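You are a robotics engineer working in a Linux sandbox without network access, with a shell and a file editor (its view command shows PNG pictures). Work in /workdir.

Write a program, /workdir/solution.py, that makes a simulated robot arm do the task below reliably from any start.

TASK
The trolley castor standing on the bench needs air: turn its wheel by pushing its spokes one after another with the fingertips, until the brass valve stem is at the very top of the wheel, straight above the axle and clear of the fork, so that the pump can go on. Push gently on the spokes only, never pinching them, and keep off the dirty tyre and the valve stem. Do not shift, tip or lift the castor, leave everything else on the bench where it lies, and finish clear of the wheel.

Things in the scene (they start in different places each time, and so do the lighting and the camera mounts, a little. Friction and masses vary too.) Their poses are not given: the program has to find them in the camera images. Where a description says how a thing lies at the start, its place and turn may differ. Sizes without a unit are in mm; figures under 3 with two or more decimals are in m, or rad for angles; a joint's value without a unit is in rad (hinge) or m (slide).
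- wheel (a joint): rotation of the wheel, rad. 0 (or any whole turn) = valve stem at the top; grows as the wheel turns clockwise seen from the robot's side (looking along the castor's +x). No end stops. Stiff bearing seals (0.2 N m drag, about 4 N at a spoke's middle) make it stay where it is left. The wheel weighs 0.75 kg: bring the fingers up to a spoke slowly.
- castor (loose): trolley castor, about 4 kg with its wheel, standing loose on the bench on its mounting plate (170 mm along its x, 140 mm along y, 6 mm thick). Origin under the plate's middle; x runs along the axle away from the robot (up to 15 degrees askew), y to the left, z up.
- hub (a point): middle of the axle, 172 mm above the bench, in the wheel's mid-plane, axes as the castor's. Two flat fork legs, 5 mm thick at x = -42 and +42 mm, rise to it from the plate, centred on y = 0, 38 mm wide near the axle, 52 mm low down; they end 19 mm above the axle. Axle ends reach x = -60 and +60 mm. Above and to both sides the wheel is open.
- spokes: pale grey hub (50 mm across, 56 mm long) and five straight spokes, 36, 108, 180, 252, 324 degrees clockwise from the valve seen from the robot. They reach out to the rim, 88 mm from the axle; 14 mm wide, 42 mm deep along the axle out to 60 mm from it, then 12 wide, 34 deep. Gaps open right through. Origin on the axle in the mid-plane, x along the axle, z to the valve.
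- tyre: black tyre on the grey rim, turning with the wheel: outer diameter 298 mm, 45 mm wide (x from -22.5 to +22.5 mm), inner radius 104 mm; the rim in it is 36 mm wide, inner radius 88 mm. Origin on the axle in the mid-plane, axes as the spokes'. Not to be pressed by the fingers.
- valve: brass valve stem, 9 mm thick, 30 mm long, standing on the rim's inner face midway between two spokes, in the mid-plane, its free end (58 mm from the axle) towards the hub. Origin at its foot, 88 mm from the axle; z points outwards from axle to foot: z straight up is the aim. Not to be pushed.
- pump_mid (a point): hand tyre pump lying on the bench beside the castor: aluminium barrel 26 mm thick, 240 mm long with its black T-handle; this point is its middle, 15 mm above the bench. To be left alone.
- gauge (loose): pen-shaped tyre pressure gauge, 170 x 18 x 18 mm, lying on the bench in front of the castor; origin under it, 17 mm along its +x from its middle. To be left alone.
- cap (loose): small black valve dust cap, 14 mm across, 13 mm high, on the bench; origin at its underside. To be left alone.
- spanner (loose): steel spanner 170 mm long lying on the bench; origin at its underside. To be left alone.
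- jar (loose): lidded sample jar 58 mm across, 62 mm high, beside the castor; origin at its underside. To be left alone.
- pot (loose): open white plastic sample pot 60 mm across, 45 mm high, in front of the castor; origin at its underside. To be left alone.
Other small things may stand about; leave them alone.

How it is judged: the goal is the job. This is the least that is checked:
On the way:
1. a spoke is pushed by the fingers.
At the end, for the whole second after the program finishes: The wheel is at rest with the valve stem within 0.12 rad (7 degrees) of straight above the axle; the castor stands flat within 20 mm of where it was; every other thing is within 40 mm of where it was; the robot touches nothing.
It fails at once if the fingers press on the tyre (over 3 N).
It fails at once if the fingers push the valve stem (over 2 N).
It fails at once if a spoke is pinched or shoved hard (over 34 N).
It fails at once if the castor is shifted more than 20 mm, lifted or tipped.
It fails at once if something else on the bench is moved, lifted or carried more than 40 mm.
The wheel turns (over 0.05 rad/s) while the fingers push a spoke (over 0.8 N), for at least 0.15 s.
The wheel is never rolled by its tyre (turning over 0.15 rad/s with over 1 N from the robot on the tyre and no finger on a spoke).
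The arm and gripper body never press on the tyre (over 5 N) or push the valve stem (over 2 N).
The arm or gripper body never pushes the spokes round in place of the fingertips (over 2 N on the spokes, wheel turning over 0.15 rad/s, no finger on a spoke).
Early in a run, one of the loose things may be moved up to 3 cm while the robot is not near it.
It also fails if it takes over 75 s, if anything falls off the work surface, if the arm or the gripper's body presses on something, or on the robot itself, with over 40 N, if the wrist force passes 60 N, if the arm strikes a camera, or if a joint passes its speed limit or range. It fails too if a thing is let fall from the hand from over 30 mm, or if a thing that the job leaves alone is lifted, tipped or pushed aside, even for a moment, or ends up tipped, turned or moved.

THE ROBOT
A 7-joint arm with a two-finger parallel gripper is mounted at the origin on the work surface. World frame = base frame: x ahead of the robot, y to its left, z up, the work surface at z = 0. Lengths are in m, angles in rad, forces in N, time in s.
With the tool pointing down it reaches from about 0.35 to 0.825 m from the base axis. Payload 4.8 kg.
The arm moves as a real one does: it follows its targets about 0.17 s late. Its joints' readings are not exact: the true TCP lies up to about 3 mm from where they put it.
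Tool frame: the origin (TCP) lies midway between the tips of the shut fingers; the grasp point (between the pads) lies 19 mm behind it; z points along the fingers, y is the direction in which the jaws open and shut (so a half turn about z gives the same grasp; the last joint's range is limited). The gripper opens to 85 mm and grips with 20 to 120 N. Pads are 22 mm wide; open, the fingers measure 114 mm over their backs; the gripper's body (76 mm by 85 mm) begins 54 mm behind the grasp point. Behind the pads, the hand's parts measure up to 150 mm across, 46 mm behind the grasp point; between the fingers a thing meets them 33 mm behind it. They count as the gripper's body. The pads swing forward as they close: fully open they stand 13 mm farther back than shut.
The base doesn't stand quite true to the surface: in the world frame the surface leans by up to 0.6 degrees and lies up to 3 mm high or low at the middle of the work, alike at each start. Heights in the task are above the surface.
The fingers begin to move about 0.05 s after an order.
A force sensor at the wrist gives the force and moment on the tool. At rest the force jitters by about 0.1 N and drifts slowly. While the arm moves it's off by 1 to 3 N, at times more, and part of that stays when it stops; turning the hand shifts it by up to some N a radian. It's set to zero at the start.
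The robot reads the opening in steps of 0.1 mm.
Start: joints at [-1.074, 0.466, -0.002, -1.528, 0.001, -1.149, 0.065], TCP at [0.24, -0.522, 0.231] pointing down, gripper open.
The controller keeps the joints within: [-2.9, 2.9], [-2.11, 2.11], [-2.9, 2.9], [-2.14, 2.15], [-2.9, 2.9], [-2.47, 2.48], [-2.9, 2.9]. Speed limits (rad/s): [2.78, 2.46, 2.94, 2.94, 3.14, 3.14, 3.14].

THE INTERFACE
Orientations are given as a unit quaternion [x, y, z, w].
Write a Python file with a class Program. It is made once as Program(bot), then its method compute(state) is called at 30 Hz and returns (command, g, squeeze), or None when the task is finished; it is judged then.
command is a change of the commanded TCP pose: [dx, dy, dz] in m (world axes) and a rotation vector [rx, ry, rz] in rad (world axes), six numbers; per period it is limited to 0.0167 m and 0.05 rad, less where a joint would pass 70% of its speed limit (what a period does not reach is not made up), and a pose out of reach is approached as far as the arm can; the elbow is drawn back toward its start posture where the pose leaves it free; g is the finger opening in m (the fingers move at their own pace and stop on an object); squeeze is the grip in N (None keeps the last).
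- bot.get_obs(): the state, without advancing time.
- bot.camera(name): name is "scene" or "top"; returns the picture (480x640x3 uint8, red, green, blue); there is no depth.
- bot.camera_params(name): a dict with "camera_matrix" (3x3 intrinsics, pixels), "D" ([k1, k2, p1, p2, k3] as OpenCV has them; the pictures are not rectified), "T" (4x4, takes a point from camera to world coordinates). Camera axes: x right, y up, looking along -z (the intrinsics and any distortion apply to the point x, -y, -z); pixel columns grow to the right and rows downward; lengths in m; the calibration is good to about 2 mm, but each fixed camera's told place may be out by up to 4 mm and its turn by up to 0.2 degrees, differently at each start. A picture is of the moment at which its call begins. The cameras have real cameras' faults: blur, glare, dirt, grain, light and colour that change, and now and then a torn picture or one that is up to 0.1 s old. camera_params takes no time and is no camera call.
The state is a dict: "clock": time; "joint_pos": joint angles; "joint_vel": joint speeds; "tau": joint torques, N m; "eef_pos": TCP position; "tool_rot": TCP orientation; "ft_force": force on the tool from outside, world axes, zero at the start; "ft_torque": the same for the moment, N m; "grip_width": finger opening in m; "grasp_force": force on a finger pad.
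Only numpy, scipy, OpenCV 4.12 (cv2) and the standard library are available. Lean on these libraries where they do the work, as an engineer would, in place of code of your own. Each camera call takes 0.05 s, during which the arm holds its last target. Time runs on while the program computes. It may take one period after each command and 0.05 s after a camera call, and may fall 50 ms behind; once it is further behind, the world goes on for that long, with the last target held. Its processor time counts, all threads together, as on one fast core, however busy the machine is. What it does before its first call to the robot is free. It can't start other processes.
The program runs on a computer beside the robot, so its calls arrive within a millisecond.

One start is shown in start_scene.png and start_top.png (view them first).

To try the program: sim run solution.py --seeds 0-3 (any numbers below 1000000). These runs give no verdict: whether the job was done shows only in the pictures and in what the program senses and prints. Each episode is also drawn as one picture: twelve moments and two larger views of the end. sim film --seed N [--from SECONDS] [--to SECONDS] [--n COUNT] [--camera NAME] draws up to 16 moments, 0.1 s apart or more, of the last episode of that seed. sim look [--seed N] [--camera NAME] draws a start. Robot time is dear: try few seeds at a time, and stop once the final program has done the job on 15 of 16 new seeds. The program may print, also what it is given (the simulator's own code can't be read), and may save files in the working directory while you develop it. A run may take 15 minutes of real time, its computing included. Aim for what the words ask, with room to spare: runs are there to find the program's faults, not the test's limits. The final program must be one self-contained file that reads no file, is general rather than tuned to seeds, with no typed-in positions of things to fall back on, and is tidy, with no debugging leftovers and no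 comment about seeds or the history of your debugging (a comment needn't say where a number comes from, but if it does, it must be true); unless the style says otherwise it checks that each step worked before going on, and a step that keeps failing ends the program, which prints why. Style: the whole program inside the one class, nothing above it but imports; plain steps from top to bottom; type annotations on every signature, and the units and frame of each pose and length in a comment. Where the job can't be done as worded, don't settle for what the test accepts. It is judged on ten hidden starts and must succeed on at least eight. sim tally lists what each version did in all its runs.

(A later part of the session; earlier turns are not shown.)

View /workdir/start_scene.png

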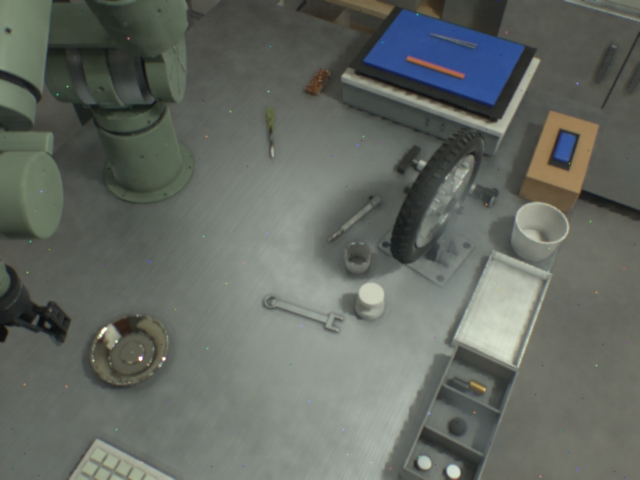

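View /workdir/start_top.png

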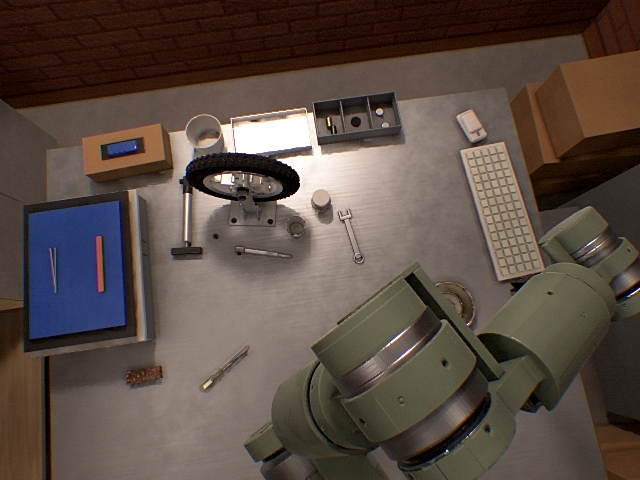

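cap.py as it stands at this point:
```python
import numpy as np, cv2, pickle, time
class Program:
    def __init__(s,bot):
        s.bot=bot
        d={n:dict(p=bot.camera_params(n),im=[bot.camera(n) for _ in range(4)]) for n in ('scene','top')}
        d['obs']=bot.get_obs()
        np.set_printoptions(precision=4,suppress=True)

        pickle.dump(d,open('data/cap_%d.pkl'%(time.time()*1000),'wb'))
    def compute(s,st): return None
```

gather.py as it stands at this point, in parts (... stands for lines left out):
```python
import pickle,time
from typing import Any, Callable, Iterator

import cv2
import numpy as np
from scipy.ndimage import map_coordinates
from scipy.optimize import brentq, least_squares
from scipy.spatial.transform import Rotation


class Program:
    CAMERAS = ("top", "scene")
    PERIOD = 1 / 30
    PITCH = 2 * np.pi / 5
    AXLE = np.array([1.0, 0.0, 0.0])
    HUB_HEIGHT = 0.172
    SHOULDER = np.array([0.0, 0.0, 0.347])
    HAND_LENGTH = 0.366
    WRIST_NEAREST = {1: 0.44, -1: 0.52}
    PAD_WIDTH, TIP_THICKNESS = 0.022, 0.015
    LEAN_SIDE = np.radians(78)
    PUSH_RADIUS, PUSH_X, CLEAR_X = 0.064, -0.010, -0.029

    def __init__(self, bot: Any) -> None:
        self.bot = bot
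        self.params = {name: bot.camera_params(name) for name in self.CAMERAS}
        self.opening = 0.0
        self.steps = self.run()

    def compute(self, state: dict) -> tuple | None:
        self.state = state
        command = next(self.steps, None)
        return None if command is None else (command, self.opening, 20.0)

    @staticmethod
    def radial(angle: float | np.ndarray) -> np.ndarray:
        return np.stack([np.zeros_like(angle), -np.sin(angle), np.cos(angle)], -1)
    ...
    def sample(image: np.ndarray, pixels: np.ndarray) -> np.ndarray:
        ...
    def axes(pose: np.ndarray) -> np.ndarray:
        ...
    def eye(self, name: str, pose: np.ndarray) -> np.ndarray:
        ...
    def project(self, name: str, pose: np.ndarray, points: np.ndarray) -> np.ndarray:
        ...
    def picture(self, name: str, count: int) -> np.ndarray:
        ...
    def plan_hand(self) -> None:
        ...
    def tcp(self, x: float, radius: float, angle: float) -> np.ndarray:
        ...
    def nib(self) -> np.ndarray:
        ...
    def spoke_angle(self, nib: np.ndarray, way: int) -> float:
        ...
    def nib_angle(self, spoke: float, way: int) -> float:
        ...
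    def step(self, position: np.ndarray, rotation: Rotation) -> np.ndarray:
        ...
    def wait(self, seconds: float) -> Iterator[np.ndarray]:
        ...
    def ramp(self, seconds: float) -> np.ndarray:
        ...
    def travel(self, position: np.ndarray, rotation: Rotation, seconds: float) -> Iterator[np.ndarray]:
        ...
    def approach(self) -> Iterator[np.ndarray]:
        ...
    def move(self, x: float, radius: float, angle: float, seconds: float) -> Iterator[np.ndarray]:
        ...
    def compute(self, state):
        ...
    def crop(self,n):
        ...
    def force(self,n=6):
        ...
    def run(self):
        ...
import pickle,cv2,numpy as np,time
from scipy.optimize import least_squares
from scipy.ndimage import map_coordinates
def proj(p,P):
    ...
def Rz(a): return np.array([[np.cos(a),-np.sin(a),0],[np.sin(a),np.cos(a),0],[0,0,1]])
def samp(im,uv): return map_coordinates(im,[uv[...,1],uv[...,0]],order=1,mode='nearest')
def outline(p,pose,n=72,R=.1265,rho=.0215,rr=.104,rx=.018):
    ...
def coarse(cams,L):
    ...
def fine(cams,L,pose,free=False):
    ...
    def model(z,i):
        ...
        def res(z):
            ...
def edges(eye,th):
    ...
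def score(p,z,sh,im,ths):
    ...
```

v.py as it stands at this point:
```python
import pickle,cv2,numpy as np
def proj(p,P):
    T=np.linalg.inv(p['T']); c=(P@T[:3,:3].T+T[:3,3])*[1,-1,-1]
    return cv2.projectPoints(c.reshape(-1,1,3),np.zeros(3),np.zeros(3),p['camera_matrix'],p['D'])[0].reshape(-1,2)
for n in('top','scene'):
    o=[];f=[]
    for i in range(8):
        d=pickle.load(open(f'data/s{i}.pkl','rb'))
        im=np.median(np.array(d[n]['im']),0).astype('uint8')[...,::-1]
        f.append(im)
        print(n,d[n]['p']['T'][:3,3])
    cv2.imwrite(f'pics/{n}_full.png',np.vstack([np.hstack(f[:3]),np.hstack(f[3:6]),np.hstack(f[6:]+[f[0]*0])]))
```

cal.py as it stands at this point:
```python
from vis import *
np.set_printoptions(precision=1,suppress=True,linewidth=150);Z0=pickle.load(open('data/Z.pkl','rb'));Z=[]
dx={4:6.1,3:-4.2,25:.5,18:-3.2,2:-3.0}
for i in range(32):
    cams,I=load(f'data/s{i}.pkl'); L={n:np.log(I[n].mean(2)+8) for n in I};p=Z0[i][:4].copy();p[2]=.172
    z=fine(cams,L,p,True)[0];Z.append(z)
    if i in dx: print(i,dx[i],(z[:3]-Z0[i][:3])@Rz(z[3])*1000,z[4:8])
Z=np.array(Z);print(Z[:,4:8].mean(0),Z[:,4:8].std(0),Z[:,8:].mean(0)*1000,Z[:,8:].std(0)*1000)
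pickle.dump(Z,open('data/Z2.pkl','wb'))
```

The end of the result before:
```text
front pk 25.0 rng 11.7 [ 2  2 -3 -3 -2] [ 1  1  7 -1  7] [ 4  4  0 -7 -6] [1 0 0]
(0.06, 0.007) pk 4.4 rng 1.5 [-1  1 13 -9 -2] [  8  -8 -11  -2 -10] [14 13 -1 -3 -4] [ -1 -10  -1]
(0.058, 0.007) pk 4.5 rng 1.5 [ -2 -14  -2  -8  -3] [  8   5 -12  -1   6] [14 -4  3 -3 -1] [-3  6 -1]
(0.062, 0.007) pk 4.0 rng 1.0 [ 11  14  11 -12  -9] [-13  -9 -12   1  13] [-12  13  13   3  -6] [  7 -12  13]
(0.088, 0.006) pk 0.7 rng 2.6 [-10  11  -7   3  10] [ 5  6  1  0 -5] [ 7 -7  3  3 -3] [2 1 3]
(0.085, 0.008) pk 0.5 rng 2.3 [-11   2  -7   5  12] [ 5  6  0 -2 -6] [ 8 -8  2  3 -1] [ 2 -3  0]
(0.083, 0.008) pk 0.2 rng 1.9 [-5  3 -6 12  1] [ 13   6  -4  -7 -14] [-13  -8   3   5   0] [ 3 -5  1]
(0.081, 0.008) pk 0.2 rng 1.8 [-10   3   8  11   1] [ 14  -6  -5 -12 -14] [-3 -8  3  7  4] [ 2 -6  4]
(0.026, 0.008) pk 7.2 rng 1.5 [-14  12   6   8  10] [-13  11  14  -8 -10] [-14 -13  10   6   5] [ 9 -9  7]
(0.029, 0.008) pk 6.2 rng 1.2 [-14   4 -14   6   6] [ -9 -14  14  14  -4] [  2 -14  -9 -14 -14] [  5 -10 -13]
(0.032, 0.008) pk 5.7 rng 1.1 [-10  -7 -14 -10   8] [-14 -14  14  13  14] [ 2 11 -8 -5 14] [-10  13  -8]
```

```bash
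cd /workdir; cat > solution.py <<'E'
from typing import Any, Iterator

import cv2
import numpy as np
from scipy.ndimage import map_coordinates
from scipy.optimize import brentq, least_squares
from scipy.spatial.transform import Rotation


class Program:
    """Turns a castor's wheel, spoke by spoke, until its valve stem is at the top.

    The shut fingers lean in from one side and push one spoke after another downwards. The deep
    spokes mostly hide the valve, so it is found by comparing pictures taken one spoke apart:
    the only gap that looks different is the one that the brass tints yellow.

    Lengths are in m, angles in rad, forces in N, times in s. Frames:
      world   the robot's base.
      castor  origin in the middle of the axle, x along the axle away from the robot, z up.
      pose    the castor frame in the world, as [x, y, z, yaw].
      place   the nib (the middle of the fingertips' edge that reaches farthest into the wheel)
              in the castor frame, as [x, radius, angle].
    The wheel's rotation counts clockwise from the top, seen from the robot. Angles of the nib and
    of the pushed spoke count from the top towards the hand's side.
    """

    CAMERAS = ("top", "scene")
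    PERIOD = 1 / 30
    AXLE = np.array([1.0, 0.0, 0.0])  # castor frame
    HUB_HEIGHT = 0.172  # m, world
    PITCH = 2 * np.pi / 5  # rad between spokes

    SHOULDER = np.array([0.0, 0.0, 0.347])  # m, world
    HAND_LENGTH = 0.366  # m from the wrist to the TCP
    WRIST_NEAREST = {1: 0.44, -1: 0.52}  # m from the shoulder the elbow allows; hand right, left
    PAD_WIDTH, TIP_THICKNESS = 0.022, 0.015  # m, the shut fingertips along tool x and y
    LEAN_SIDE = np.radians(78)  # the direction round the axle from which the hand leans in

    FACE_X = -0.017  # m, castor frame: the near face of a spoke's outer part
    PUSH_X = -0.010  # m, castor frame: the nib overlaps the spokes but stops short of the valve
    CLEAR_X = -0.030  # m, castor frame: the nib is clear of the spokes
    STOPS = np.radians([60, 74, 88, 101, 118])  # the pushed spoke's angles at which to look
    GOAL = np.radians(108)  # with the valve at the top, a spoke stands at this angle
    SLIPS = np.radians(np.arange(-14, 14.1))  # tried differences, seen minus felt spoke angle
    SURE = 4.0  # the lead, in standard deviations, that settles which gap holds the valve
    LAST_LOOK = 44.0  # s; from then on the time is needed to bring the valve up

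    def __init__(self, bot: Any) -> None:
        self.bot = bot
        self.lens = {name: bot.camera_params(name) for name in self.CAMERAS}
        self.shift = {name: np.zeros(2) for name in self.CAMERAS}  # px, calibration corrections
        self.depth_fix = 0.0  # m along the axle, felt minus seen position of the wheel
        self.spots: dict = {}  # (camera, stop) -> points on the wheel and their gaps' weights
        self.tints: dict = {}  # (camera, stop) -> {stroke: yellowness of the five gaps}
        self.slip_scores = np.zeros((len(self.STOPS), len(self.SLIPS)))
        self.stroke = 0  # spokes pushed past so far
        self.place = None
        self.rest_force = None  # N, world: the wrist's reading with the hand free
        self.opening = 0.0  # m
        self.steps = self.run()

    def compute(self, state: dict) -> tuple[np.ndarray, float, float] | None:
        self.state = state
        command = next(self.steps, None)
        return None if command is None else (command, self.opening, 20.0)

    # ---- The job ----

    def run(self) -> Iterator[np.ndarray]:
        self.target = np.array(self.state["eef_pos"])  # m, world: the commanded TCP
        self.target_rotation = Rotation.from_quat(self.state["tool_rot"])
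        try:
            self.find_castor()
            self.plan_hand()
            self.find_spoke(self.STOPS[-1] - self.PITCH * 0.6)
            yield from self.approach()
            yield from self.turn_wheel()
            yield from self.withdraw()
            self.check_result()
        except RuntimeError as error:
            print(f"Stopped: {error}.")
            yield from self.withdraw()

    def turn_wheel(self) -> Iterator[np.ndarray]:
        for _ in range(4):
            try:
                yield from self.feel_depth()
                while not (yield from self.push_one_spoke()):
                    if self.state["clock"] > 69:
                        raise RuntimeError("no time is left to bring the valve up")
                return
            except LookupError as error:
                print(f"Missed a spoke: {error}.")
                yield from self.leave_gap()
                yield from self.wait(0.3)
                self.follow_castor(self.picture("top", 3))
                self.find_spoke(self.spoke)
        raise RuntimeError("the fingers keep missing the spokes")

    def push_one_spoke(self) -> Iterator[np.ndarray]:
        """One stroke. Returns True if it ended with the valve at the top."""
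        gap, lead = self.valve_gap()
        looking = self.state["clock"] < self.LAST_LOOK and (lead < 1.5 * self.SURE or self.stroke < 3)
        yield from self.enter_gap()
        for stop, angle in enumerate(self.STOPS[:-1]):
            if looking and angle > self.spoke + 0.03:
                yield from self.push_to(angle)
                yield from self.look(stop)

        gap, lead = self.valve_gap()
        if gap == 4 and (lead > self.SURE or self.state["clock"] > self.LAST_LOOK):
            yield from self.push_to(max(self.GOAL - self.slip(), self.spoke))
            yield from self.wait(0.4)
            self.spoke = self.spoke_angle(self.nib())
            return True

        yield from self.push_to(self.STOPS[-1])
        if looking:
            yield from self.look(len(self.STOPS) - 1)
        yield from self.leave_gap()
        self.follow_castor(self.picture("top", 3))
        self.spoke -= self.PITCH
        self.stroke += 1
        return False

    def check_result(self) -> None:
        expected = self.spoke + self.slip()
        self.find_spoke(expected)
        lead = self.valve_gap()[1]
        if abs(self.spoke - self.GOAL) > 0.2 or abs(expected - self.GOAL) > 0.12:
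            raise RuntimeError("the wheel did not come to rest with the valve at the top")
        verdict = "Done" if lead > self.SURE else "Unsure, the valve was hard to see"
        print(f"{verdict}: valve {np.degrees(expected - self.GOAL):+.1f} degrees from the top "
              f"by estimate; its gap led by {lead:.1f} standard deviations.")

    # ---- Seeing the castor ----

    def picture(self, name: str, count: int) -> np.ndarray:
        """The median of a few pictures, evened out for flicker."""
        frames = np.array([self.bot.camera(name) for _ in range(count)], np.float32)
        levels = frames[:, ::8, ::8].mean(axis=(1, 2), keepdims=True)
        frames *= levels.mean(axis=0) / levels
        return (frames.sum(axis=0) - frames.min(axis=0) - frames.max(axis=0)) / (count - 2)

    def find_castor(self) -> None:
        """Searches the bench for the tyre's dark outline, then fits it closely."""
        images = {name: self.picture(name, 4) for name in self.CAMERAS}
        greys = {name: cv2.GaussianBlur(np.log(image.mean(axis=2) + 8), (0, 0), 1.5)
                 for name, image in images.items()}
        # m, world: hub positions to try
        hubs = np.array([[x, y, self.HUB_HEIGHT] for x in np.arange(0.45, 0.83, 0.008)
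                         for y in np.arange(-0.32, 0.32, 0.008)])
        best = -np.inf
        for yaw in np.radians(np.arange(-40.5, 41, 4.5)):
            contrast = np.zeros(len(hubs))
            for name, grey in greys.items():
                pose = np.append(hubs.mean(axis=0), yaw)
                points, outwards = self.outlines(name, pose, 24)[0]
                moves = ((hubs - pose[:3]) @ self.axes(pose))[:, None]
                outside, inside = (
                    self.sample(grey, self.project(name, pose, moves + points + reach * outwards))
                    for reach in (0.011, -0.011))
                contrast += np.clip(outside - inside, -0.6, 0.6).mean(axis=1)
            if contrast.max() > best:
                best, self.pose = contrast.max(), np.append(hubs[contrast.argmax()], yaw)
        if self.fit_outline(images, (6, 4, 3, 2), calibrate=True) < 0.6:
            raise RuntimeError("the castor's tyre was not found")
        self.first_pose = self.pose.copy()

    def follow_castor(self, image: np.ndarray) -> None:
        if self.fit_outline({"top": image}, (3, 2), calibrate=False) < 0.5:
            raise RuntimeError("the top camera lost sight of the tyre")
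        if np.linalg.norm(self.pose[:2] - self.first_pose[:2]) > 0.014:
            raise RuntimeError("the castor is sliding on the bench")

    def outlines(self, name: str, pose: np.ndarray, count: int) -> list:
        """Loops of edge points with directions to their brighter side (m, castor frame)."""
        eye = self.eye(name, pose)
        angles = np.arange(count) * 2 * np.pi / count
        spokes = self.radial(angles)
        core = 0.1302 * spokes
        outwards = np.cross(self.radial(angles + np.pi / 2), eye - core)
        outwards /= np.linalg.norm(outwards, axis=1, keepdims=True)
        outwards *= np.sign((outwards * spokes).sum(axis=1, keepdims=True))
        tyre = (core + 0.0204 * outwards, outwards)
        rim = (0.1052 * spokes + np.sign(eye[0]) * 0.0174 * self.AXLE, -spokes)
        return [tyre, rim] if self.face_in_view(name, pose) else [tyre]

    def fit_outline(self, images: dict, reaches: tuple, calibrate: bool) -> float:
        """Fits the pose to the edges within each reach (px). Returns the share that agree."""
        greys = {name: cv2.GaussianBlur(np.sqrt(image.mean(axis=2) + 8), (0, 0), 0.7)
                 for name, image in images.items()}
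        for reach in reaches:
            edges = []
            for name, grey in greys.items():
                for points, brighter in self.outlines(name, self.pose, 72):
                    pixels = self.project(name, self.pose, points)
                    normal = (np.roll(pixels, -1, 0) - np.roll(pixels, 1, 0))[:, ::-1] * [1, -1]
                    hint = self.project(name, self.pose, points + 0.001 * brighter) - pixels
                    normal *= np.sign((hint * normal).sum(axis=1, keepdims=True))
                    normal /= np.linalg.norm(normal, axis=1, keepdims=True) + 1e-9
                    offsets = np.arange(-reach, reach + 0.01, 0.125)
                    line = pixels[:, None] + offsets[:, None] * normal[:, None]
                    rise = (self.sample(grey, line + normal[:, None] / 2)
                            - self.sample(grey, line - normal[:, None] / 2))
                    offset = offsets[rise.argmax(axis=1)]
                    good = (rise.max(axis=1) > 0.15) & (abs(offset) < reach)
                    found = pixels + offset[:, None] * normal
                    edges.append((name, points[good], found[good], normal[good]))

            def misfit(values: np.ndarray) -> np.ndarray:
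                self.pose = np.insert(values[:3], 2, self.HUB_HEIGHT)
                if calibrate:
                    self.shift = dict(zip(self.CAMERAS, values[3:].reshape(2, 2)))
                gaps = np.concatenate([((self.project(name, self.pose, points) - found) * normal).sum(axis=1)
                                       for name, points, found, normal in edges])
                return np.append(np.sign(gaps) * np.sqrt(np.log1p((gaps / 0.6) ** 2)), values[3:] / 2)

            start = np.concatenate([self.pose[[0, 1, 3]], *(self.shift.values() if calibrate else [])])
            errors = misfit(least_squares(misfit, start, x_scale="jac", ftol=1e-5).x)
        return np.sum(abs(errors) < 1.2) / (72 * len(edges))

    # ---- Seeing the spokes and the valve ----

    def solid(self, points: np.ndarray, rotation: float) -> np.ndarray:
        """Which points (m, castor frame) lie in the wheel, at this rotation, or in the fork."""
        depth, radius = abs(points[..., 0]), np.hypot(points[..., 1], points[..., 2])
        off = (self.clockwise(points) - rotation) % self.PITCH - self.PITCH / 2
        inner = radius * np.cos(off) < 0.060
        spokes = ((radius * abs(np.sin(off)) < np.where(inner, 0.007, 0.006))
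                  & (depth < np.where(inner, 0.021, 0.017)) & (radius < 0.1))
        hub = (radius < 0.025) & (depth < 0.028)
        rim = (radius > 0.088) & (radius < 0.12) & (depth < 0.018)
        tyre = np.hypot(radius - 0.128, depth) < 0.022
        fork = (abs(depth - 0.042) < 0.004) & (abs(points[..., 1]) < 0.022) & (points[..., 2] < 0.019)
        return spokes | hub | rim | tyre | fork

    def visible(self, name: str, points: np.ndarray, rotation: float) -> np.ndarray:
        sight = self.eye(name, self.pose) - points
        sight /= np.linalg.norm(sight, axis=1, keepdims=True)
        rays = points[:, None] + sight[:, None] * np.arange(0.005, 0.15, 0.004)[:, None]
        return ~self.solid(rays, rotation).any(axis=1)

    def spoke_scores(self, image: np.ndarray, spoke: float, changes: np.ndarray) -> np.ndarray:
        """How well the top picture shows the spokes' near edges at spoke angle + each change."""
        grey = cv2.GaussianBlur(np.log(image.mean(axis=2) + 8), (0, 0), 0.5)
        # m, castor frame: points on the two near edges of an upright spoke
        upright = np.array([[-0.021, flank * 0.007, z] if z < 0.06 else [-0.017, flank * 0.006, z]
                            for flank in (-1, 1) for z in np.arange(0.032, 0.084, 0.002)])
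        angles = self.side * spoke + self.PITCH * np.arange(5)
        points = np.concatenate([Rotation.from_euler("x", angle).apply(upright) for angle in angles])
        ahead = points + 0.002 * np.repeat(self.radial(angles), len(upright), axis=0)
        keep = self.visible("top", points, angles[0] - self.PITCH / 2)
        if self.place is not None:  # the hand covers its side of the wheel
            keep &= self.side * points[:, 1] > -0.022
        turns = Rotation.from_euler("x", -self.side * changes[:, None]).as_matrix()
        pixels = self.project("top", self.pose, points[keep] @ turns)
        along = self.project("top", self.pose, ahead[keep] @ turns) - pixels
        length = np.linalg.norm(along, axis=-1)
        along /= length[..., None]

        def change(way: np.ndarray) -> np.ndarray:
            a, b, c, d, e = (self.sample(grey, pixels + k * way) for k in (-1.3, -0.8, 0, 0.8, 1.3))
            return np.hypot(d - b, a + e - 2 * c)

        over, with_edge = change(along[..., ::-1] * [1, -1]), change(along)
        return (length * (over - with_edge) / (over + with_edge + 0.06)).sum(axis=1) / length.sum(axis=1)

    def find_spoke(self, near: float) -> None:
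        """Measures the angle of the spoke that is nearest to the given one."""
        image = self.picture("top", 5)
        angles = near + np.radians(np.arange(-36, 36, 2))
        scores = np.array([self.spoke_scores(image, angle, np.zeros(1))[0] for angle in angles])
        scores = sum(np.roll(scores, k) * (4 - abs(k)) for k in range(-3, 4)) / 16
        if np.ptp(scores) < 0.04:
            raise RuntimeError("the spokes cannot be made out")
        self.spoke = angles[scores.argmax()]

    def gap_spots(self, name: str, spoke: float) -> tuple[np.ndarray, np.ndarray]:
        """Wall points of the gaps as a camera sees them (m, castor frame), with weights per gap."""
        eye = self.eye(name, self.pose)
        rotation = self.side * (spoke - self.PITCH / 2)
        y, z = np.meshgrid(np.arange(-0.09, 0.09, 0.002), np.arange(-0.09, 0.09, 0.005))
        entry = np.stack([np.full(y.size, np.sign(eye[0]) * 0.017), y.ravel(), z.ravel()], axis=1)
        entry = entry[np.hypot(entry[:, 1], entry[:, 2]) < 0.088]
        entry = entry[self.visible(name, entry, rotation) & ~self.solid(entry * [0.9, 1, 1], rotation)]
        sight = (entry - eye) / abs(entry[:, :1] - eye[0])
        rays = entry[:, None] + sight[:, None] * np.arange(0.001, 0.034, 0.001)[:, None]
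        hit = self.solid(rays, rotation)
        hit[:, -1] = True
        points = rays[np.arange(len(rays)), hit.argmax(axis=1)]
        gaps = np.floor((self.side * self.clockwise(entry) - spoke) / self.PITCH + 1) % 5
        weights = (gaps == np.arange(5)[:, None]) & (np.hypot(points[:, 1], points[:, 2]) > 0.035)
        return points, weights / np.sqrt(weights.sum(axis=1, keepdims=True) + 10)

    def look(self, stop: int) -> Iterator[np.ndarray]:
        yield from self.wait(0.27)
        felt = self.spoke_angle(self.nib())
        images = {name: self.picture(name, 3) for name in self.CAMERAS if self.face_in_view(name, self.pose)}
        self.note_view(stop, felt, images)

    def note_view(self, stop: int, felt: float, images: dict) -> None:
        self.slip_scores[stop] += self.spoke_scores(images["top"], felt, self.SLIPS)
        for name, image in images.items():
            if (name, stop) not in self.spots:
                self.spots[name, stop] = self.gap_spots(name, self.STOPS[stop])
            points, weights = self.spots[name, stop]
            pixels = self.project(name, self.pose, points)
            smooth = cv2.GaussianBlur(image, (0, 0), 1.0)
            red, green, blue = (np.log(self.sample(smooth[..., k], pixels) + 10) for k in range(3))
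            self.tints.setdefault((name, stop), {})[self.stroke] = (red + green) / 2 - blue

    def valve_gap(self) -> tuple[int, float]:
        """The valve's gap, counted onwards from the fingers' own, and its lead over the next best."""
        votes, count = np.zeros(5), 0
        for camera in self.CAMERAS:
            rows = []
            for (name, stop), views in self.tints.items():
                if name == camera and len(views) > 1:
                    excess = np.array(list(views.values()))
                    excess -= excess.mean(axis=0)
                    excess -= np.median(excess, axis=1, keepdims=True)
                    per_gap = excess @ self.spots[name, stop][1].T
                    rows += [np.roll(row, self.stroke - stroke) for stroke, row in zip(views, per_gap)]
            if rows:
                rows = np.array(rows)
                votes += rows.sum(axis=0) / (np.sqrt(len(rows)) * 1.48 * np.median(abs(rows)) + 1e-9)
                count += 1
        second, best = np.sort(votes)[-2:]
        return int(votes.argmax()), (best - second) / np.sqrt(2 * max(count, 1))

    def slip(self) -> float:
        """How far the spoke is seen to lie beyond where the fingers' position puts it."""
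        scores = self.slip_scores.sum(axis=0)
        weights = np.clip(scores - (scores.max() - 0.25 * np.ptp(scores)), 0, None)
        return float(weights @ self.SLIPS / (weights.sum() + 1e-12))

    # ---- Geometry ----

    @staticmethod
    def radial(angle: float | np.ndarray) -> np.ndarray:
        return np.stack([np.zeros_like(angle), -np.sin(angle), np.cos(angle)], axis=-1)

    @staticmethod
    def clockwise(points: np.ndarray) -> np.ndarray:
        return np.arctan2(-points[..., 1], points[..., 2])

    @staticmethod
    def axes(pose: np.ndarray) -> np.ndarray:
        return Rotation.from_euler("z", pose[3]).as_matrix()

    @staticmethod
    def sample(image: np.ndarray, pixels: np.ndarray) -> np.ndarray:
        return map_coordinates(image, [pixels[..., 1], pixels[..., 0]], order=1, mode="nearest")

    def eye(self, name: str, pose: np.ndarray) -> np.ndarray:
        """The camera's position (m, castor frame)."""
        return (self.lens[name]["T"][:3, 3] - pose[:3]) @ self.axes(pose)

    def face_in_view(self, name: str, pose: np.ndarray) -> bool:
        return name == "top" or abs(self.eye(name, pose)[0]) > 0.2

    def project(self, name: str, pose: np.ndarray, points: np.ndarray) -> np.ndarray:
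        """Pixels of points (m, castor frame)."""
        lens = self.lens[name]
        local = (points - self.eye(name, pose)) @ (self.axes(pose).T @ lens["T"][:3, :3] * [1, -1, -1])
        pixels, _ = cv2.projectPoints(local.reshape(-1, 3), np.zeros(3), np.zeros(3),
                                      lens["camera_matrix"], lens["D"])
        return pixels.reshape(*points.shape[:-1], 2) + self.shift[name]

    def plan_hand(self) -> None:
        """Chooses the side and the least lean off the axle at which the elbow need not overfold."""
        for lean in np.radians(np.arange(45, 63)):
            for self.side in (1, -1):
                out = self.radial(self.side * self.LEAN_SIDE)
                self.along = np.cos(lean) * self.AXLE - np.sin(lean) * out  # tool z, castor frame
                self.across = np.sin(lean) * self.AXLE + np.cos(lean) * out  # tool x, castor frame
                hand = self.HAND_LENGTH * self.axes(self.pose) @ self.along
                wrists = [self.tcp(self.on_arc(self.CLEAR_X, angle)) - hand for angle in (0.35, 1.8)]
                if np.linalg.norm(wrists - self.SHOULDER, axis=1).min() > self.WRIST_NEAREST[self.side]:
                    return
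        raise RuntimeError("the castor stands too near the robot for the hand to get in")

    @staticmethod
    def on_arc(x: float, angle: float) -> np.ndarray:
        """A place on the stroke. Its radius shrinks so that the fingertips roll on the spoke."""
        return np.array([x, np.interp(angle, [0.55, 1.9], [0.068, 0.059]), angle])

    def point(self, place: np.ndarray) -> np.ndarray:
        """The nib (m, castor frame) at a place."""
        return place[0] * self.AXLE + place[1] * self.radial(self.side * place[2])

    def tcp(self, place: np.ndarray) -> np.ndarray:
        """The TCP (m, world) that puts the nib at a place."""
        local = self.point(place) + self.depth_fix * self.AXLE - self.PAD_WIDTH / 2 * self.across
        return self.pose[:3] + self.axes(self.pose) @ local

    def nib(self) -> np.ndarray:
        """Where the nib is now (m, castor frame)."""
        local = (self.state["eef_pos"] - self.pose[:3]) @ self.axes(self.pose)
        return local - self.depth_fix * self.AXLE + self.PAD_WIDTH / 2 * self.across

    def spoke_angle(self, nib: np.ndarray) -> float:
        """The angle of a spoke that the fingertips push, with the nib there (m, castor frame)."""
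        back = np.linspace(0, self.PAD_WIDTH, 89)[:, None]
        corner = self.TIP_THICKNESS / 2 * np.cross(self.along, self.across)
        edges = np.concatenate([nib + k * corner - back * way for k in (-1, 1) for way in (self.along, self.across)])
        radius = np.hypot(edges[:, 1], edges[:, 2])
        inner = radius < 0.0604
        angles = self.side * self.clockwise(edges) + np.arcsin(np.where(inner, 0.007, 0.006) / radius)
        return float(np.max(angles[edges[:, 0] > np.where(inner, -0.021, self.FACE_X)], initial=-np.pi))

    def nib_angle(self, spoke: float) -> float:
        return brentq(lambda angle: self.spoke_angle(self.point(self.on_arc(self.PUSH_X, angle))) - spoke,
                      spoke - 0.6, spoke, xtol=1e-4)

    # ---- Moving and feeling ----

    def step(self, position: np.ndarray, rotation: Rotation) -> np.ndarray:
        """The command that takes the target to this TCP pose (m, world)."""
        command = np.append(position - self.target, (rotation * self.target_rotation.inv()).as_rotvec())
        self.target, self.target_rotation = position, rotation
        return command

    def wait(self, seconds: float) -> Iterator[np.ndarray]:
        for _ in range(round(seconds / self.PERIOD)):
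            yield np.zeros(6)

    def ramp(self, seconds: float) -> np.ndarray:
        count = max(2, round(seconds / self.PERIOD))
        return (1 - np.cos(np.pi * np.arange(1, count + 1) / count)) / 2

    def travel(self, position: np.ndarray, rotation: Rotation, seconds: float) -> Iterator[np.ndarray]:
        """Moves to a TCP pose (m, world) along a curve round the robot's base."""
        start, end = (np.array([np.arctan2(y, x), np.hypot(x, y), z]) for x, y, z in (self.target, position))
        first = Rotation.from_euler("z", -start[0]) * self.target_rotation
        turn = (Rotation.from_euler("z", -end[0]) * rotation * first.inv()).as_rotvec()
        for share in self.ramp(seconds):
            bearing, reach, height = start + share * (end - start)
            swing = Rotation.from_euler("z", bearing)
            yield self.step(swing.apply([reach, 0, height]), swing * Rotation.from_rotvec(share * turn) * first)

    def approach(self) -> Iterator[np.ndarray]:
        """Rises above the wheel's height, swings to the chosen side and leans the hand in."""
        tool = np.column_stack([self.across, np.cross(self.along, self.across), self.along])
        hand = Rotation.from_matrix(self.axes(self.pose) @ tool)
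        place = np.array([-0.075, 0.11, self.LEAN_SIDE])
        wrist = self.tcp(place) - hand.apply([0, 0, self.HAND_LENGTH])  # m, world
        side_bearing = np.arctan2(wrist[1], wrist[0])
        for bearing in sorted({min(side_bearing, -0.8), side_bearing}):
            swing = bearing - np.arctan2(self.target[1], self.target[0])
            above = np.array([0.44 * np.cos(bearing), 0.44 * np.sin(bearing), 0.40])  # m, world
            seconds = max(1.1 if bearing <= -0.8 else 0.3, 1.5 * abs(swing))
            yield from self.travel(above, Rotation.from_euler("z", swing) * self.target_rotation, seconds)
        for seconds in (2.0, 0.8, 0.8):
            yield from self.travel(self.tcp(place), hand, seconds)
            yield from self.wait(0.4)
            position, rotation = np.array(self.state["eef_pos"]), Rotation.from_quat(self.state["tool_rot"])
            if np.linalg.norm(position - self.target) < 0.005 and (rotation * hand.inv()).magnitude() < 0.02:
                self.place = place
                return
            self.target, self.target_rotation = position, rotation
        raise RuntimeError("the hand did not reach its pose beside the wheel")

    def force(self) -> np.ndarray:
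        """The force on the hand (N, castor frame)."""
        return (self.state["ft_force"] - self.rest_force) @ self.axes(self.pose)

    def resistance(self) -> float:
        """The force (N) with which the wheel resists the stroke."""
        return -self.force() @ self.radial(self.clockwise(self.nib()) + self.side * (np.pi / 2 + 0.2))

    def go(self, place: np.ndarray) -> np.ndarray:
        """The command that takes the nib to a place close by."""
        if self.rest_force is not None and np.linalg.norm(self.force()) > 15:
            self.rest_force = None
            raise RuntimeError("the hand met more force than turning the wheel takes")
        self.place = place
        return self.step(self.tcp(place), self.target_rotation)

    def path(self, place: np.ndarray, seconds: float) -> np.ndarray:
        return self.place + self.ramp(seconds)[:, None] * (place - self.place)

    def move(self, place: np.ndarray, seconds: float) -> Iterator[np.ndarray]:
        for point in self.path(place, seconds):
            yield self.go(point)

    def tare(self, seconds: float) -> Iterator[np.ndarray]:
        readings = []
        for command in self.wait(seconds):
            yield command
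            readings.append(self.state["ft_force"])
        self.rest_force = np.mean(readings[-5:], axis=0)

    def feel_depth(self) -> Iterator[np.ndarray]:
        """Touches a spoke's near face to learn exactly how deep the fingertips may go."""
        yield from self.move(np.array([self.FACE_X - 0.012, 0.073, self.spoke]), 1.0)
        yield from self.tare(0.5)
        self.follow_castor(self.picture("top", 3))
        yield self.go(self.place)
        while self.force()[0] > -1.3:
            if self.place[0] > self.FACE_X + 0.012:
                raise LookupError("its face was not felt")
            yield self.go(self.place + [0.006 * self.PERIOD, 0, 0])
        error = self.nib()[0] - self.FACE_X
        self.depth_fix += error
        yield self.go(self.place * [0, 1, 1] + [self.FACE_X - 0.003, 0, 0])
        yield from self.move(self.place * [0, 1, 1] + [self.CLEAR_X, 0, 0], 0.3)

    def enter_gap(self) -> Iterator[np.ndarray]:
        """Dips the fingertips in behind the spoke and brings them up to it slowly."""
        touch = self.nib_angle(self.spoke)
        behind = touch - np.radians(12 if self.stroke else 16)
        yield from self.move(self.on_arc(self.CLEAR_X, behind), 0.75)
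        yield from self.wait(0.1)
        for place in self.path(self.on_arc(self.PUSH_X, behind), 0.6):
            yield self.go(place)
            if self.force()[0] < -3:
                raise LookupError("the way into the gap was blocked")
        while self.resistance() < 1.8:
            if self.place[2] > touch + np.radians(18) or self.force()[0] < -5:
                raise LookupError("its flank was not felt")
            yield self.go(self.on_arc(self.PUSH_X, self.place[2] + 0.27 * self.PERIOD))
        self.spoke = self.spoke_angle(self.point(self.place))

    def push_to(self, spoke: float) -> Iterator[np.ndarray]:
        sweep = spoke - self.spoke
        felt = []
        for place in self.path(self.on_arc(self.PUSH_X, self.nib_angle(spoke)), 0.25 + 1.1 * abs(sweep)):
            yield self.go(self.on_arc(self.PUSH_X, place[2]))
            felt.append(self.resistance())
        if sweep > 0.15 and np.mean(felt[-5:]) < 1.0:
            self.spoke += sweep / 2
            raise LookupError("the fingertips slipped off it")
        self.spoke = spoke

    def leave_gap(self) -> Iterator[np.ndarray]:
        yield from self.wait(0.1)
        yield from self.move(self.place - [0, 0, np.radians(4)], 0.2)
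        yield from self.move(np.array([self.CLEAR_X, self.place[1], self.place[2] - np.radians(2)]), 0.35)

    def withdraw(self) -> Iterator[np.ndarray]:
        if self.place is not None and self.place[0] > -0.05:
            self.rest_force = None
            yield from self.leave_gap()
            yield from self.move(np.array([-0.085, 0.13, self.LEAN_SIDE]), 0.9)
            self.opening = 0.01
            yield from self.wait(0.4)
E
cat > mkdev.py <<'E'
import sys
s=open('solution.py').read().replace('class Program:','class Base:')
s+='''

import pickle,time
class Program(Base):
    FULL=%s
    def __init__(self,bot):
        super().__init__(bot); self.log=[]; self.views=[]; self.ev=[]
        if self.FULL: self.LAST_LOOK=60
    def valve_gap(self):
        g,l=super().valve_gap(); self.ev.append((self.stroke,g,round(float(l),1)))
        return (g,0) if self.FULL and self.stroke<4 else (g,l)
    def crop(self,ims):
        o={}
        for n,im in ims.items():
            c=self.project(n,self.pose,np.zeros(3)).astype(int)-[80,90];c=np.maximum(c,0); o[n]=(c,im[c[1]:c[1]+180,c[0]:c[0]+160].astype('float16'))
        return o
    def note_view(self,stop,felt,images):
        self.views.append(dict(k=self.stroke,stop=stop,felt=felt,pose=self.pose.copy(),im=self.crop(images))); super().note_view(stop,felt,images)
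    def enter_gap(self):
        e=self.spoke; yield from super().enter_gap(); self.contacts=getattr(self,'contacts',[])+[round(float(np.degrees(self.spoke_angle(self.nib())-e)),1)]
    def check_result(self):
        self.final=dict(im=self.crop({n:self.picture(n,5) for n in self.CAMERAS}),felt=self.spoke,slip=self.slip()); super().check_result(); print('seen final',np.degrees(self.spoke-self.GOAL).round(1))
    def compute(self,state):
        c=super().compute(state)
        if self.place is not None and self.rest_force is not None: self.log.append(np.r_[state['clock'],self.force(),self.nib(),self.place,self.resistance(),state['joint_pos']])
        if c is None:
            print('pose',self.first_pose.round(3),'side',self.side,'lean',np.degrees(np.arccos(self.along[0])).round(),'depthfix %%.1f'%%(self.depth_fix*1000),'moved',((self.pose-self.first_pose)*[1000,1000,1000,57.3]).round(1),'slip',np.degrees(self.slip()).round(1),'contacts',getattr(self,'contacts',0))
            print(self.ev[1::2])
            pickle.dump({k:getattr(self,k,None) for k in 'log views lens shift first_pose pose side along across final stroke depth_fix'.split()},open('data/r_%%d.pkl'%%(time.time()*1000),'wb'))
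        return c
'''%(sys.argv[1])
open('dev.py','w').write(s)
E
cat > go.sh <<'E'
#!/bin/bash
for s in "$@"; do sim run dev.py --seeds $s | grep -v -e '^1 run' -e printed: ; mv data/r_* data/R$s.pkl; done
E
chmod +x go.sh
cat > off.py <<'E'
import pickle,time,numpy as np,sys
from solution import Program
class Bot:
    def __init__(s,i): s.d=pickle.load(open(f'data/s{i}.pkl','rb'));s.k=0
    def camera_params(s,n): return s.d[n]['p']
    def camera(s,n): s.k+=1;return s.d[n]['im'][s.k%len(s.d[n]['im'])]
Z=pickle.load(open('data/Z2.pkl','rb'));old=[14,8,48,40,54,34,38,4,22,66,36,54,14,44,60,46,56,66,36,6,18,56,26,58,50,26,14,36,38,44,8,62]
f0=Program.fit_outline
def f(s,*a,**k): s.q=f0(s,*a,**k);return s.q
Program.fit_outline=f
for i in range(32):
    p=Program(Bot(i));t=time.time();p.find_castor();t1=time.time();q=p.q;p.plan_hand();p.find_spoke(1.3);t2=time.time();a=p.pose.copy();p.follow_castor(p.picture('top',3));t3=time.time()
    print(i,((a-Z[i][:4])*[1e3,1e3,1e3,57]).round(1),((p.pose-a)*[1e3,1e3,1e3,57]).round(1),round(q,2),round(p.q,2),p.side,np.degrees(np.arccos(p.along[0])).round(),round((np.degrees(p.side*p.spoke)-36-old[i]+36)%72-36),np.round([t1-t,t2-t1,t3-t2],2))
E
python3 off.py
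```

```text
0 [ 8.8  1.4 -0.   0.1] [0. 0. 0. 0.] 0.88 0.86 1 45.0 0 [1.68 0.25 0.02]
1 [-1.1 -1.2  0.  -0. ] [0.  0.  0.  0.1] 0.88 0.87 1 45.0 0 [1.68 0.25 0.02]
2 [ 0.6 -2.6 -0.  -0.1] [0.1 0.  0.  0.2] 0.85 0.88 1 56.0 0 [1.93 0.25 0.03]
3 [ 1.1 -1.3 -0.   0. ] [ 0.   0.1  0.  -0.2] 0.84 0.92 1 45.0 0 [1.69 0.27 0.03]
4 [-1.3 -4.  -0.  -0.2] [-0.  -0.   0.   0.3] 0.89 0.83 1 45.0 0 [1.88 0.28 0.02]
5 [-1.4  4.8 -0.  -0.1] [ 0.  -0.1  0.  -0.2] 0.81 0.87 -1 45.0 2 [1.71 0.25 0.03]
6 [ 0.8 -0.2 -0.   0. ] [ 0.1 -0.   0.   0.1] 0.9 0.9 1 45.0 2 [1.66 0.25 0.02]
7 [0.3 0.3 0.  0. ] [ 0.   0.   0.  -0.1] 0.82 0.88 -1 45.0 0 [1.64 0.26 0.03]
8 [ 0.6  0.4 -0.   0.1] [ 0.  0.  0. -0.] 0.85 0.85 -1 45.0 2 [1.63 0.25 0.02]
9 [-0.5 -1.6 -0.  -0.1] [ 0.1  0.   0.  -0. ] 0.89 0.87 1 45.0 -2 [1.78 0.26 0.03]
10 [ 1.2  0.6  0.  -0. ] [-0.  -0.   0.  -0.1] 0.9 0.88 1 45.0 0 [1.78 0.26 0.03]
11 [ 0.6  1.9 -0.   0.1] [-0.  0.  0.  0.] 0.96 0.92 1 45.0 0 [1.75 0.26 0.02]
12 [-0.   1.2  0.   0. ] [0. 0. 0. 0.] 0.87 0.91 -1 58.0 -4 [1.69 0.25 0.02]
13 [ 0.8 -2.6  0.  -0.1] [0.1 0.  0.  0.2] 0.88 0.9 1 54.0 -2 [1.7  0.25 0.03]
14 [ 3.5  0.1 -0.   0.1] [ 0.  -0.   0.   0.1] 0.93 0.92 1 45.0 0 [1.65 0.26 0.03]
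15 [ 0.8 -0.3 -0.   0. ] [0.1 0.  0.  0.1] 0.91 0.93 -1 45.0 2 [1.7  0.28 0.02]
16 [-3.4  1.8  0.   0.2] [ 0.1  0.   0.  -0.1] 0.66 0.93 1 52.0 -2 [1.73 0.25 0.03]
17 [ 1.1 -1.5  0.  -0. ] [-0.   0.   0.   0.1] 0.86 0.89 1 45.0 -4 [1.7  0.26 0.02]
18 [-0.  1. -0.  0.] [-0. -0.  0. -0.] 0.88 0.89 -1 57.0 0 [1.66 0.25 0.02]
19 [ 0.2 -0.2 -0.   0. ] [ 0.  -0.   0.   0.1] 0.91 0.94 -1 50.0 0 [1.69 0.26 0.03]
20 [ 1.2 -1.8 -0.  -0. ] [-0.  -0.1  0.   0.1] 0.89 0.95 -1 58.0 2 [1.76 0.27 0.03]
21 [ 0.6 -2.5 -0.  -0.1] [ 0. -0.  0.  0.] 0.78 0.88 -1 45.0 0 [2.63 0.25 0.03]
22 [ 1.   0.6 -0.   0. ] [-0.  -0.   0.   0.1] 0.89 0.87 1 45.0 2 [1.7  0.26 0.03]
23 [ 0.8 -1.3 -0.  -0. ] [ 0.   0.1  0.  -0.1] 0.89 0.88 1 57.0 2 [1.79 0.27 0.02]
24 [ 0.5  4.4 -0.   0. ] [ 0. -0.  0.  0.] 0.9 0.97 -1 50.0 0 [1.74 0.25 0.02]
25 [ 0.3 -0.8  0.  -0. ] [ 0.1 -0.1  0.   0.2] 0.89 0.88 1 45.0 2 [1.78 0.26 0.02]
26 [ 0.2  2.4 -0.   0. ] [ 0.   0.   0.  -0.1] 0.89 0.92 -1 47.0 4 [1.84 0.26 0.03]
27 [-0.2 -0.6 -0.  -0. ] [ 0.  -0.   0.   0.1] 0.83 0.83 1 45.0 -2 [1.81 0.26 0.02]
28 [-0.6 -0.1 -0.  -0. ] [ 0.  -0.1  0.   0.2] 0.82 0.78 -1 45.0 0 [1.82 0.27 0.03]
29 [-0.4 -1.2  0.  -0.1] [0. 0. 0. 0.] 0.86 0.86 1 49.0 2 [1.83 0.25 0.02]
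30 [-0.5  2.7  0.   0.1] [-0.  0.  0.  0.] 0.91 0.9 1 52.0 -2 [1.63 0.24 0.02]
31 [ 0.3  0.4 -0.   0. ] [-0.  -0.1  0.  -0. ] 0.93 0.96 1 45.0 0 [1.72 0.25 0.03]
```

```bash
cd /workdir; python3 - <<'E'
s=open('solution.py').read()
a=s.index("        if self.fit_outline(images, (6");b=s.index("    def outlines(")
s=s[:a]+'''
        # Each camera is a few mm out: take the middle and keep each one's offset in its picture.
        poses = {name: self.fit_outline(name, image, (6, 4, 3, 2)) for name, image in images.items()}
        if np.linalg.norm(poses["top"][:2] - poses["scene"][:2]) > 0.025:
            raise RuntimeError("the cameras disagree on where the castor stands")
        self.pose = self.first_pose = 0.55 * poses["top"] + 0.45 * poses["scene"]
        for name, pose in poses.items():
            self.shift[name] = self.project(name, pose, np.zeros(3)) - self.project(name, self.pose, np.zeros(3))

    def follow_castor(self) -> None:
        self.pose = self.fit_outline("top", self.picture("top", 3), (3, 2))
        if np.linalg.norm(self.pose[:2] - self.first_pose[:2]) > 0.014:
            raise RuntimeError("the castor is sliding on the bench")

'''+s[b:]
a=s.index("    def fit_outline(");b=s.index("    # ---- Seeing the spokes")
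s=s[:a]+'''    def fit_outline(self, name: str, image: np.ndarray, reaches: tuple[int, ...]) -> np.ndarray:
        """The pose that best fits the tyre's edges, sought within each reach (px) in turn."""
        grey = cv2.GaussianBlur(np.sqrt(image.mean(axis=2) + 8), (0, 0), 0.7)
        pose = self.pose
        for reach in reaches:
            points, brighter = map(np.array, zip(*self.outlines(name, pose, 72)))
            pixels = self.project(name, pose, points)
            normal = (np.roll(pixels, -1, axis=1) - np.roll(pixels, 1, axis=1))[..., ::-1] * [1, -1]
            hint = self.project(name, pose, points + 0.001 * brighter) - pixels
            normal *= np.sign((hint * normal).sum(axis=2, keepdims=True))
            normal /= np.linalg.norm(normal, axis=2, keepdims=True) + 1e-9
            offsets = np.arange(-reach, reach + 0.01, 0.125)
            line = pixels + offsets[:, None, None, None] * normal
            rise = self.sample(grey, line + normal / 2) - self.sample(grey, line - normal / 2)
            offset = offsets[rise.argmax(axis=0)]
            good = (rise.max(axis=0) > 0.15) & (abs(offset) < reach)
            if good.mean() < 0.3:
                raise RuntimeError(f"the {name} camera does not show the tyre")

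            def misfit(values: np.ndarray) -> np.ndarray:
                moved = self.project(name, np.insert(values, 2, self.HUB_HEIGHT), points) - pixels
                return ((moved * normal).sum(axis=2) - offset)[good]

            fit = least_squares(misfit, pose[[0, 1, 3]], loss="cauchy", f_scale=0.6, x_scale=[1, 1, 8])
            pose = np.insert(fit.x, 2, self.HUB_HEIGHT)
        return pose

'''+s[b:]
s=s.replace('self.follow_castor(self.picture("top", 3))','self.follow_castor()')
s=s.replace("np.arange(0.45, 0.83, 0.008)","np.arange(0.47, 0.80, 0.01)").replace("np.arange(-0.32, 0.32, 0.008)","np.arange(-0.30, 0.30, 0.01)")
open('solution.py','w').write(s)
s=open('off.py').read()
s=s.replace("def f(s,*a,**k): s.q=f0(s,*a,**k);return s.q","Q=[]\ndef f(s,*a,**k): Q.append(f0(s,*a,**k));return Q[-1]").replace("q=p.q;","").replace("p.picture('top',3)","").replace("round(q,2),round(p.q,2)","((Q[-3]-Q[-2])*[1e3,1e3,1e3,57]).round(1)")
open('off.py','w').write(s)
E
python3 off.py
```

```text
Traceback (most recent call last):
  File "/workdir/off.py", line 13, in <module>
    p=Program(Bot(i));t=time.time();p.find_castor();t1=time.time();p.plan_hand();p.find_spoke(1.3);t2=time.time();a=p.pose.copy();p.follow_castor();t3=time.time()
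                                    ~~~~~~~~~~~~~^^
  File "/workdir/solution.py", line 170, in find_castor
    raise RuntimeError("the cameras disagree on where the castor stands")
RuntimeError: the cameras disagree on where the castor stands
```

```bash
cd /workdir; python3 - <<'E'
s=open('solution.py').read()
a=s.index("    def outlines(");b=s.index("    def fit_outline(")
s=s[:a]+'''    def outline(self, name: str, pose: np.ndarray, count: int, with_rim: bool) -> tuple[np.ndarray, np.ndarray]:
        """Points on the tyre's edges as a camera sees them, and the way to their brighter side
        (m, castor frame)."""
        eye = self.eye(name, pose)
        angles = (np.arange(count) + 0.5) * 2 * np.pi / count
        out, around = self.radial(angles), self.radial(angles + np.pi / 2)
        core = 0.1302 * out
        across = self.unit(np.cross(around, eye - core))
        across *= np.sign((across * out).sum(axis=1, keepdims=True))
        points, brighter = [core + 0.0204 * across], [across]
        # Seen edge-on, the tyre's two rounded ends need points of their own.
        for end in (1, -1):
            tip = 0.1302 * end * self.unit(np.cross(self.AXLE, eye))
            fan = Rotation.from_rotvec(np.outer(np.linspace(-1, 1, count // 8), self.unit(eye - tip)))
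            across = fan.apply(end * self.unit(np.cross(self.AXLE, eye - tip)))
            points.append(0.1302 * self.unit(across * [0, 1, 1]) + 0.0204 * across)
            brighter.append(across)
        if with_rim:
            rim = 0.1052 * out + np.sign(eye[0]) * 0.0174 * self.AXLE
            across = self.unit(np.cross(around, eye - rim))
            points.append(rim)
            brighter.append(-across * np.sign((across * out).sum(axis=1, keepdims=True)))
        return np.concatenate(points), np.concatenate(brighter)

'''+s[b:]
a=s.index("            points, brighter = map(");b=s.index("            offsets = np.arange(-reach")
s=s[:a]+'''            points, brighter = self.outline(name, pose, 72, self.face_in_view(name, pose))
            pixels = self.project(name, pose, points)
            normal = self.unit(self.project(name, pose, points + 0.001 * brighter) - pixels)
'''+s[b:]
s=s.replace("offsets[:, None, None, None]","offsets[:, None, None]").replace("(moved * normal).sum(axis=2)","(moved * normal).sum(axis=1)")
s=s.replace("self.outlines(name, pose, 24)[0]","self.outline(name, pose, 24, with_rim=False)")
s=s.replace('''    @staticmethod
    def clockwise''','''    @staticmethod
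    def unit(vectors: np.ndarray) -> np.ndarray:
        return vectors / np.linalg.norm(vectors, axis=-1, keepdims=True)

    @staticmethod
    def clockwise''')
s=s.replace('''        sight = self.eye(name, self.pose) - points
        sight /= np.linalg.norm(sight, axis=1, keepdims=True)
''','''        sight = self.unit(self.eye(name, self.pose) - points)
''')
open('solution.py','w').write(s)
E
python3 off.py
```

```text
0 [-1.7 -0.7 -0.   0.4] [-0.  -0.   0.  -0.3] [-0.1 -0.5  0.  -0.7] 1 45.0 2 [1.1  0.25 0.02]
1 [-1.8  0.3  0.  -0.1] [-0.  0.  0.  0.] [-6.3  4.8  0.   0. ] 1 45.0 0 [1.17 0.25 0.02]
2 [-3.6  0.1 -0.  -0. ] [ 0. -0.  0.  0.] [ 5.7 -1.4  0.  -0. ] 1 57.0 0 [1.25 0.25 0.02]
3 [-5.1 -2.7 -0.   0. ] [-0.  -0.   0.  -0.2] [ 0.4 -1.4  0.  -0.5] 1 45.0 0 [1.17 0.25 0.02]
4 [ 0.7 -1.1 -0.  -0.1] [-0.   0.   0.   0.3] [-1.1 -0.9  0.   0.7] 1 45.0 0 [1.09 0.24 0.02]
5 [-4.1  0.2 -0.  -0.1] [-0.1  0.1  0.  -0.3] [ 0.3  0.5  0.  -0.8] -1 45.0 2 [1.15 0.25 0.02]
6 [-2.4  1.9 -0.   0.1] [-0.  0.  0. -0.] [ 1.6  0.3  0.  -0. ] 1 45.0 2 [1.18 0.25 0.02]
7 [-1.9 -0.9  0.  -0. ] [-0. -0.  0. -0.] [-1.7 -1.6  0.  -0.1] -1 45.0 0 [1.24 0.26 0.02]
8 [-3.7  0.8 -0.   0.1] [-0.  -0.   0.  -0.1] [-6.7  2.5  0.  -0.1] -1 45.0 4 [1.12 0.25 0.02]
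9 [-1.6 -3.2 -0.   0.1] [-0. -0.  0. -0.] [ 5.1  0.3  0.  -0. ] 1 45.0 -2 [1.08 0.23 0.02]
10 [-4.7  0.1  0.   0. ] [ 0.  0.  0. -0.] [-5.9 -1.4  0.  -0.1] 1 45.0 0 [1.08 0.23 0.02]
11 [-6.   0.1 -0.   0.2] [ 0.   0.1  0.  -0.2] [-1.7  4.6  0.  -0.3] 1 45.0 -2 [1.16 0.26 0.02]
12 [-2.8  0.1  0.   0. ] [-0.1  0.1  0.  -0.1] [-5.   8.   0.  -0.1] -1 59.0 -4 [1.15 0.25 0.02]
13 [ 0.2 -0.2  0.   0.1] [-0.1  0.   0.   0. ] [4.7 6.9 0.  0.2] 1 54.0 -2 [1.14 0.24 0.02]
14 [-1.3 -1.9 -0.   0.1] [ 0. -0.  0. -0.] [ 2.5 -1.1  0.  -0.1] 1 45.0 0 [1.1  0.23 0.02]
15 [-2.1  1.7 -0.   0. ] [-0.   0.   0.   0.1] [-0.2  0.2  0.   0.2] -1 45.0 4 [1.11 0.25 0.02]
16 [-8.5 -2.4  0.   2.7] [ 0.  -0.   0.  -2.6] [ 4.3  0.3  0.  -5.8] 1 49.0 4 [1.1  0.24 0.02]
17 [-2.2 -1.4  0.  -0. ] [-0.   0.   0.   0.1] [-6.7  3.5  0.   0.2] 1 45.0 -4 [1.1  0.25 0.02]
18 [-2.8  0.5 -0.   0. ] [ 0.  0.  0. -0.] [-4.4 -0.8  0.  -0.1] -1 57.0 0 [1.15 0.25 0.02]
19 [-2.9  2.3 -0.   0.1] [0. 0. 0. 0.] [4.3 2.6 0.  0.1] -1 50.0 0 [1.11 0.25 0.02]
20 [-3.5  0.5 -0.  -0.1] [0. 0. 0. 0.] [-1.1  0.5  0.   0. ] -1 58.0 2 [1.16 0.26 0.02]
21 [ 0.8 -1.4 -0.   0. ] [-0.1  0.   0.  -0. ] [ 5.6  1.5  0.  -0.1] -1 45.0 0 [1.15 0.24 0.02]
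22 [-3.7 -1.1 -0.   0.1] [ 0. -0.  0. -0.] [ 1.3 -0.6  0.  -0. ] 1 45.0 2 [1.12 0.24 0.02]
23 [-4.2 -1.7 -0.  -0. ] [-0.   0.   0.  -0.2] [ 1.4 -2.2  0.  -0.4] 1 58.0 4 [1.09 0.24 0.02]
24 [-4.8  1.5 -0.   0.1] [-0.  -0.   0.  -0.2] [-2.4  4.8  0.  -0.3] -1 51.0 0 [1.11 0.25 0.02]
25 [-2.2  3.2  0.   0. ] [-0.   0.   0.   0.2] [-4.6  5.5  0.   0.5] 1 45.0 2 [1.13 0.25 0.02]
26 [-4.9 -0.2 -0.   0. ] [ 0.   0.   0.  -0.1] [-4.2  1.2  0.  -0.2] -1 48.0 4 [1.1  0.22 0.02]
27 [ 0.6 -1.1 -0.  -0.1] [ 0.  -0.   0.   0.1] [ 0.7 -3.3  0.   0.3] 1 45.0 -2 [1.14 0.24 0.02]
28 [-0.6  2.1 -0.  -0. ] [0.  0.  0.  0.2] [-0.8 -2.   0.   0.5] -1 45.0 0 [1.13 0.23 0.02]
29 [-1.5 -0.5  0.  -0. ] [-0.   0.   0.   0.1] [-4.5  2.5  0.   0.2] 1 49.0 2 [1.14 0.26 0.02]
30 [-4.8  0.4  0.   0.1] [-0.1  0.   0.  -0. ] [-9.4  0.9  0.  -0.1] 1 52.0 -2 [1.18 0.26 0.02]
31 [-3.8  0.6 -0.   0.1] [-0.  -0.   0.  -0.1] [ 3.8  2.8  0.  -0.1] 1 45.0 0 [1.1  0.25 0.02]
```

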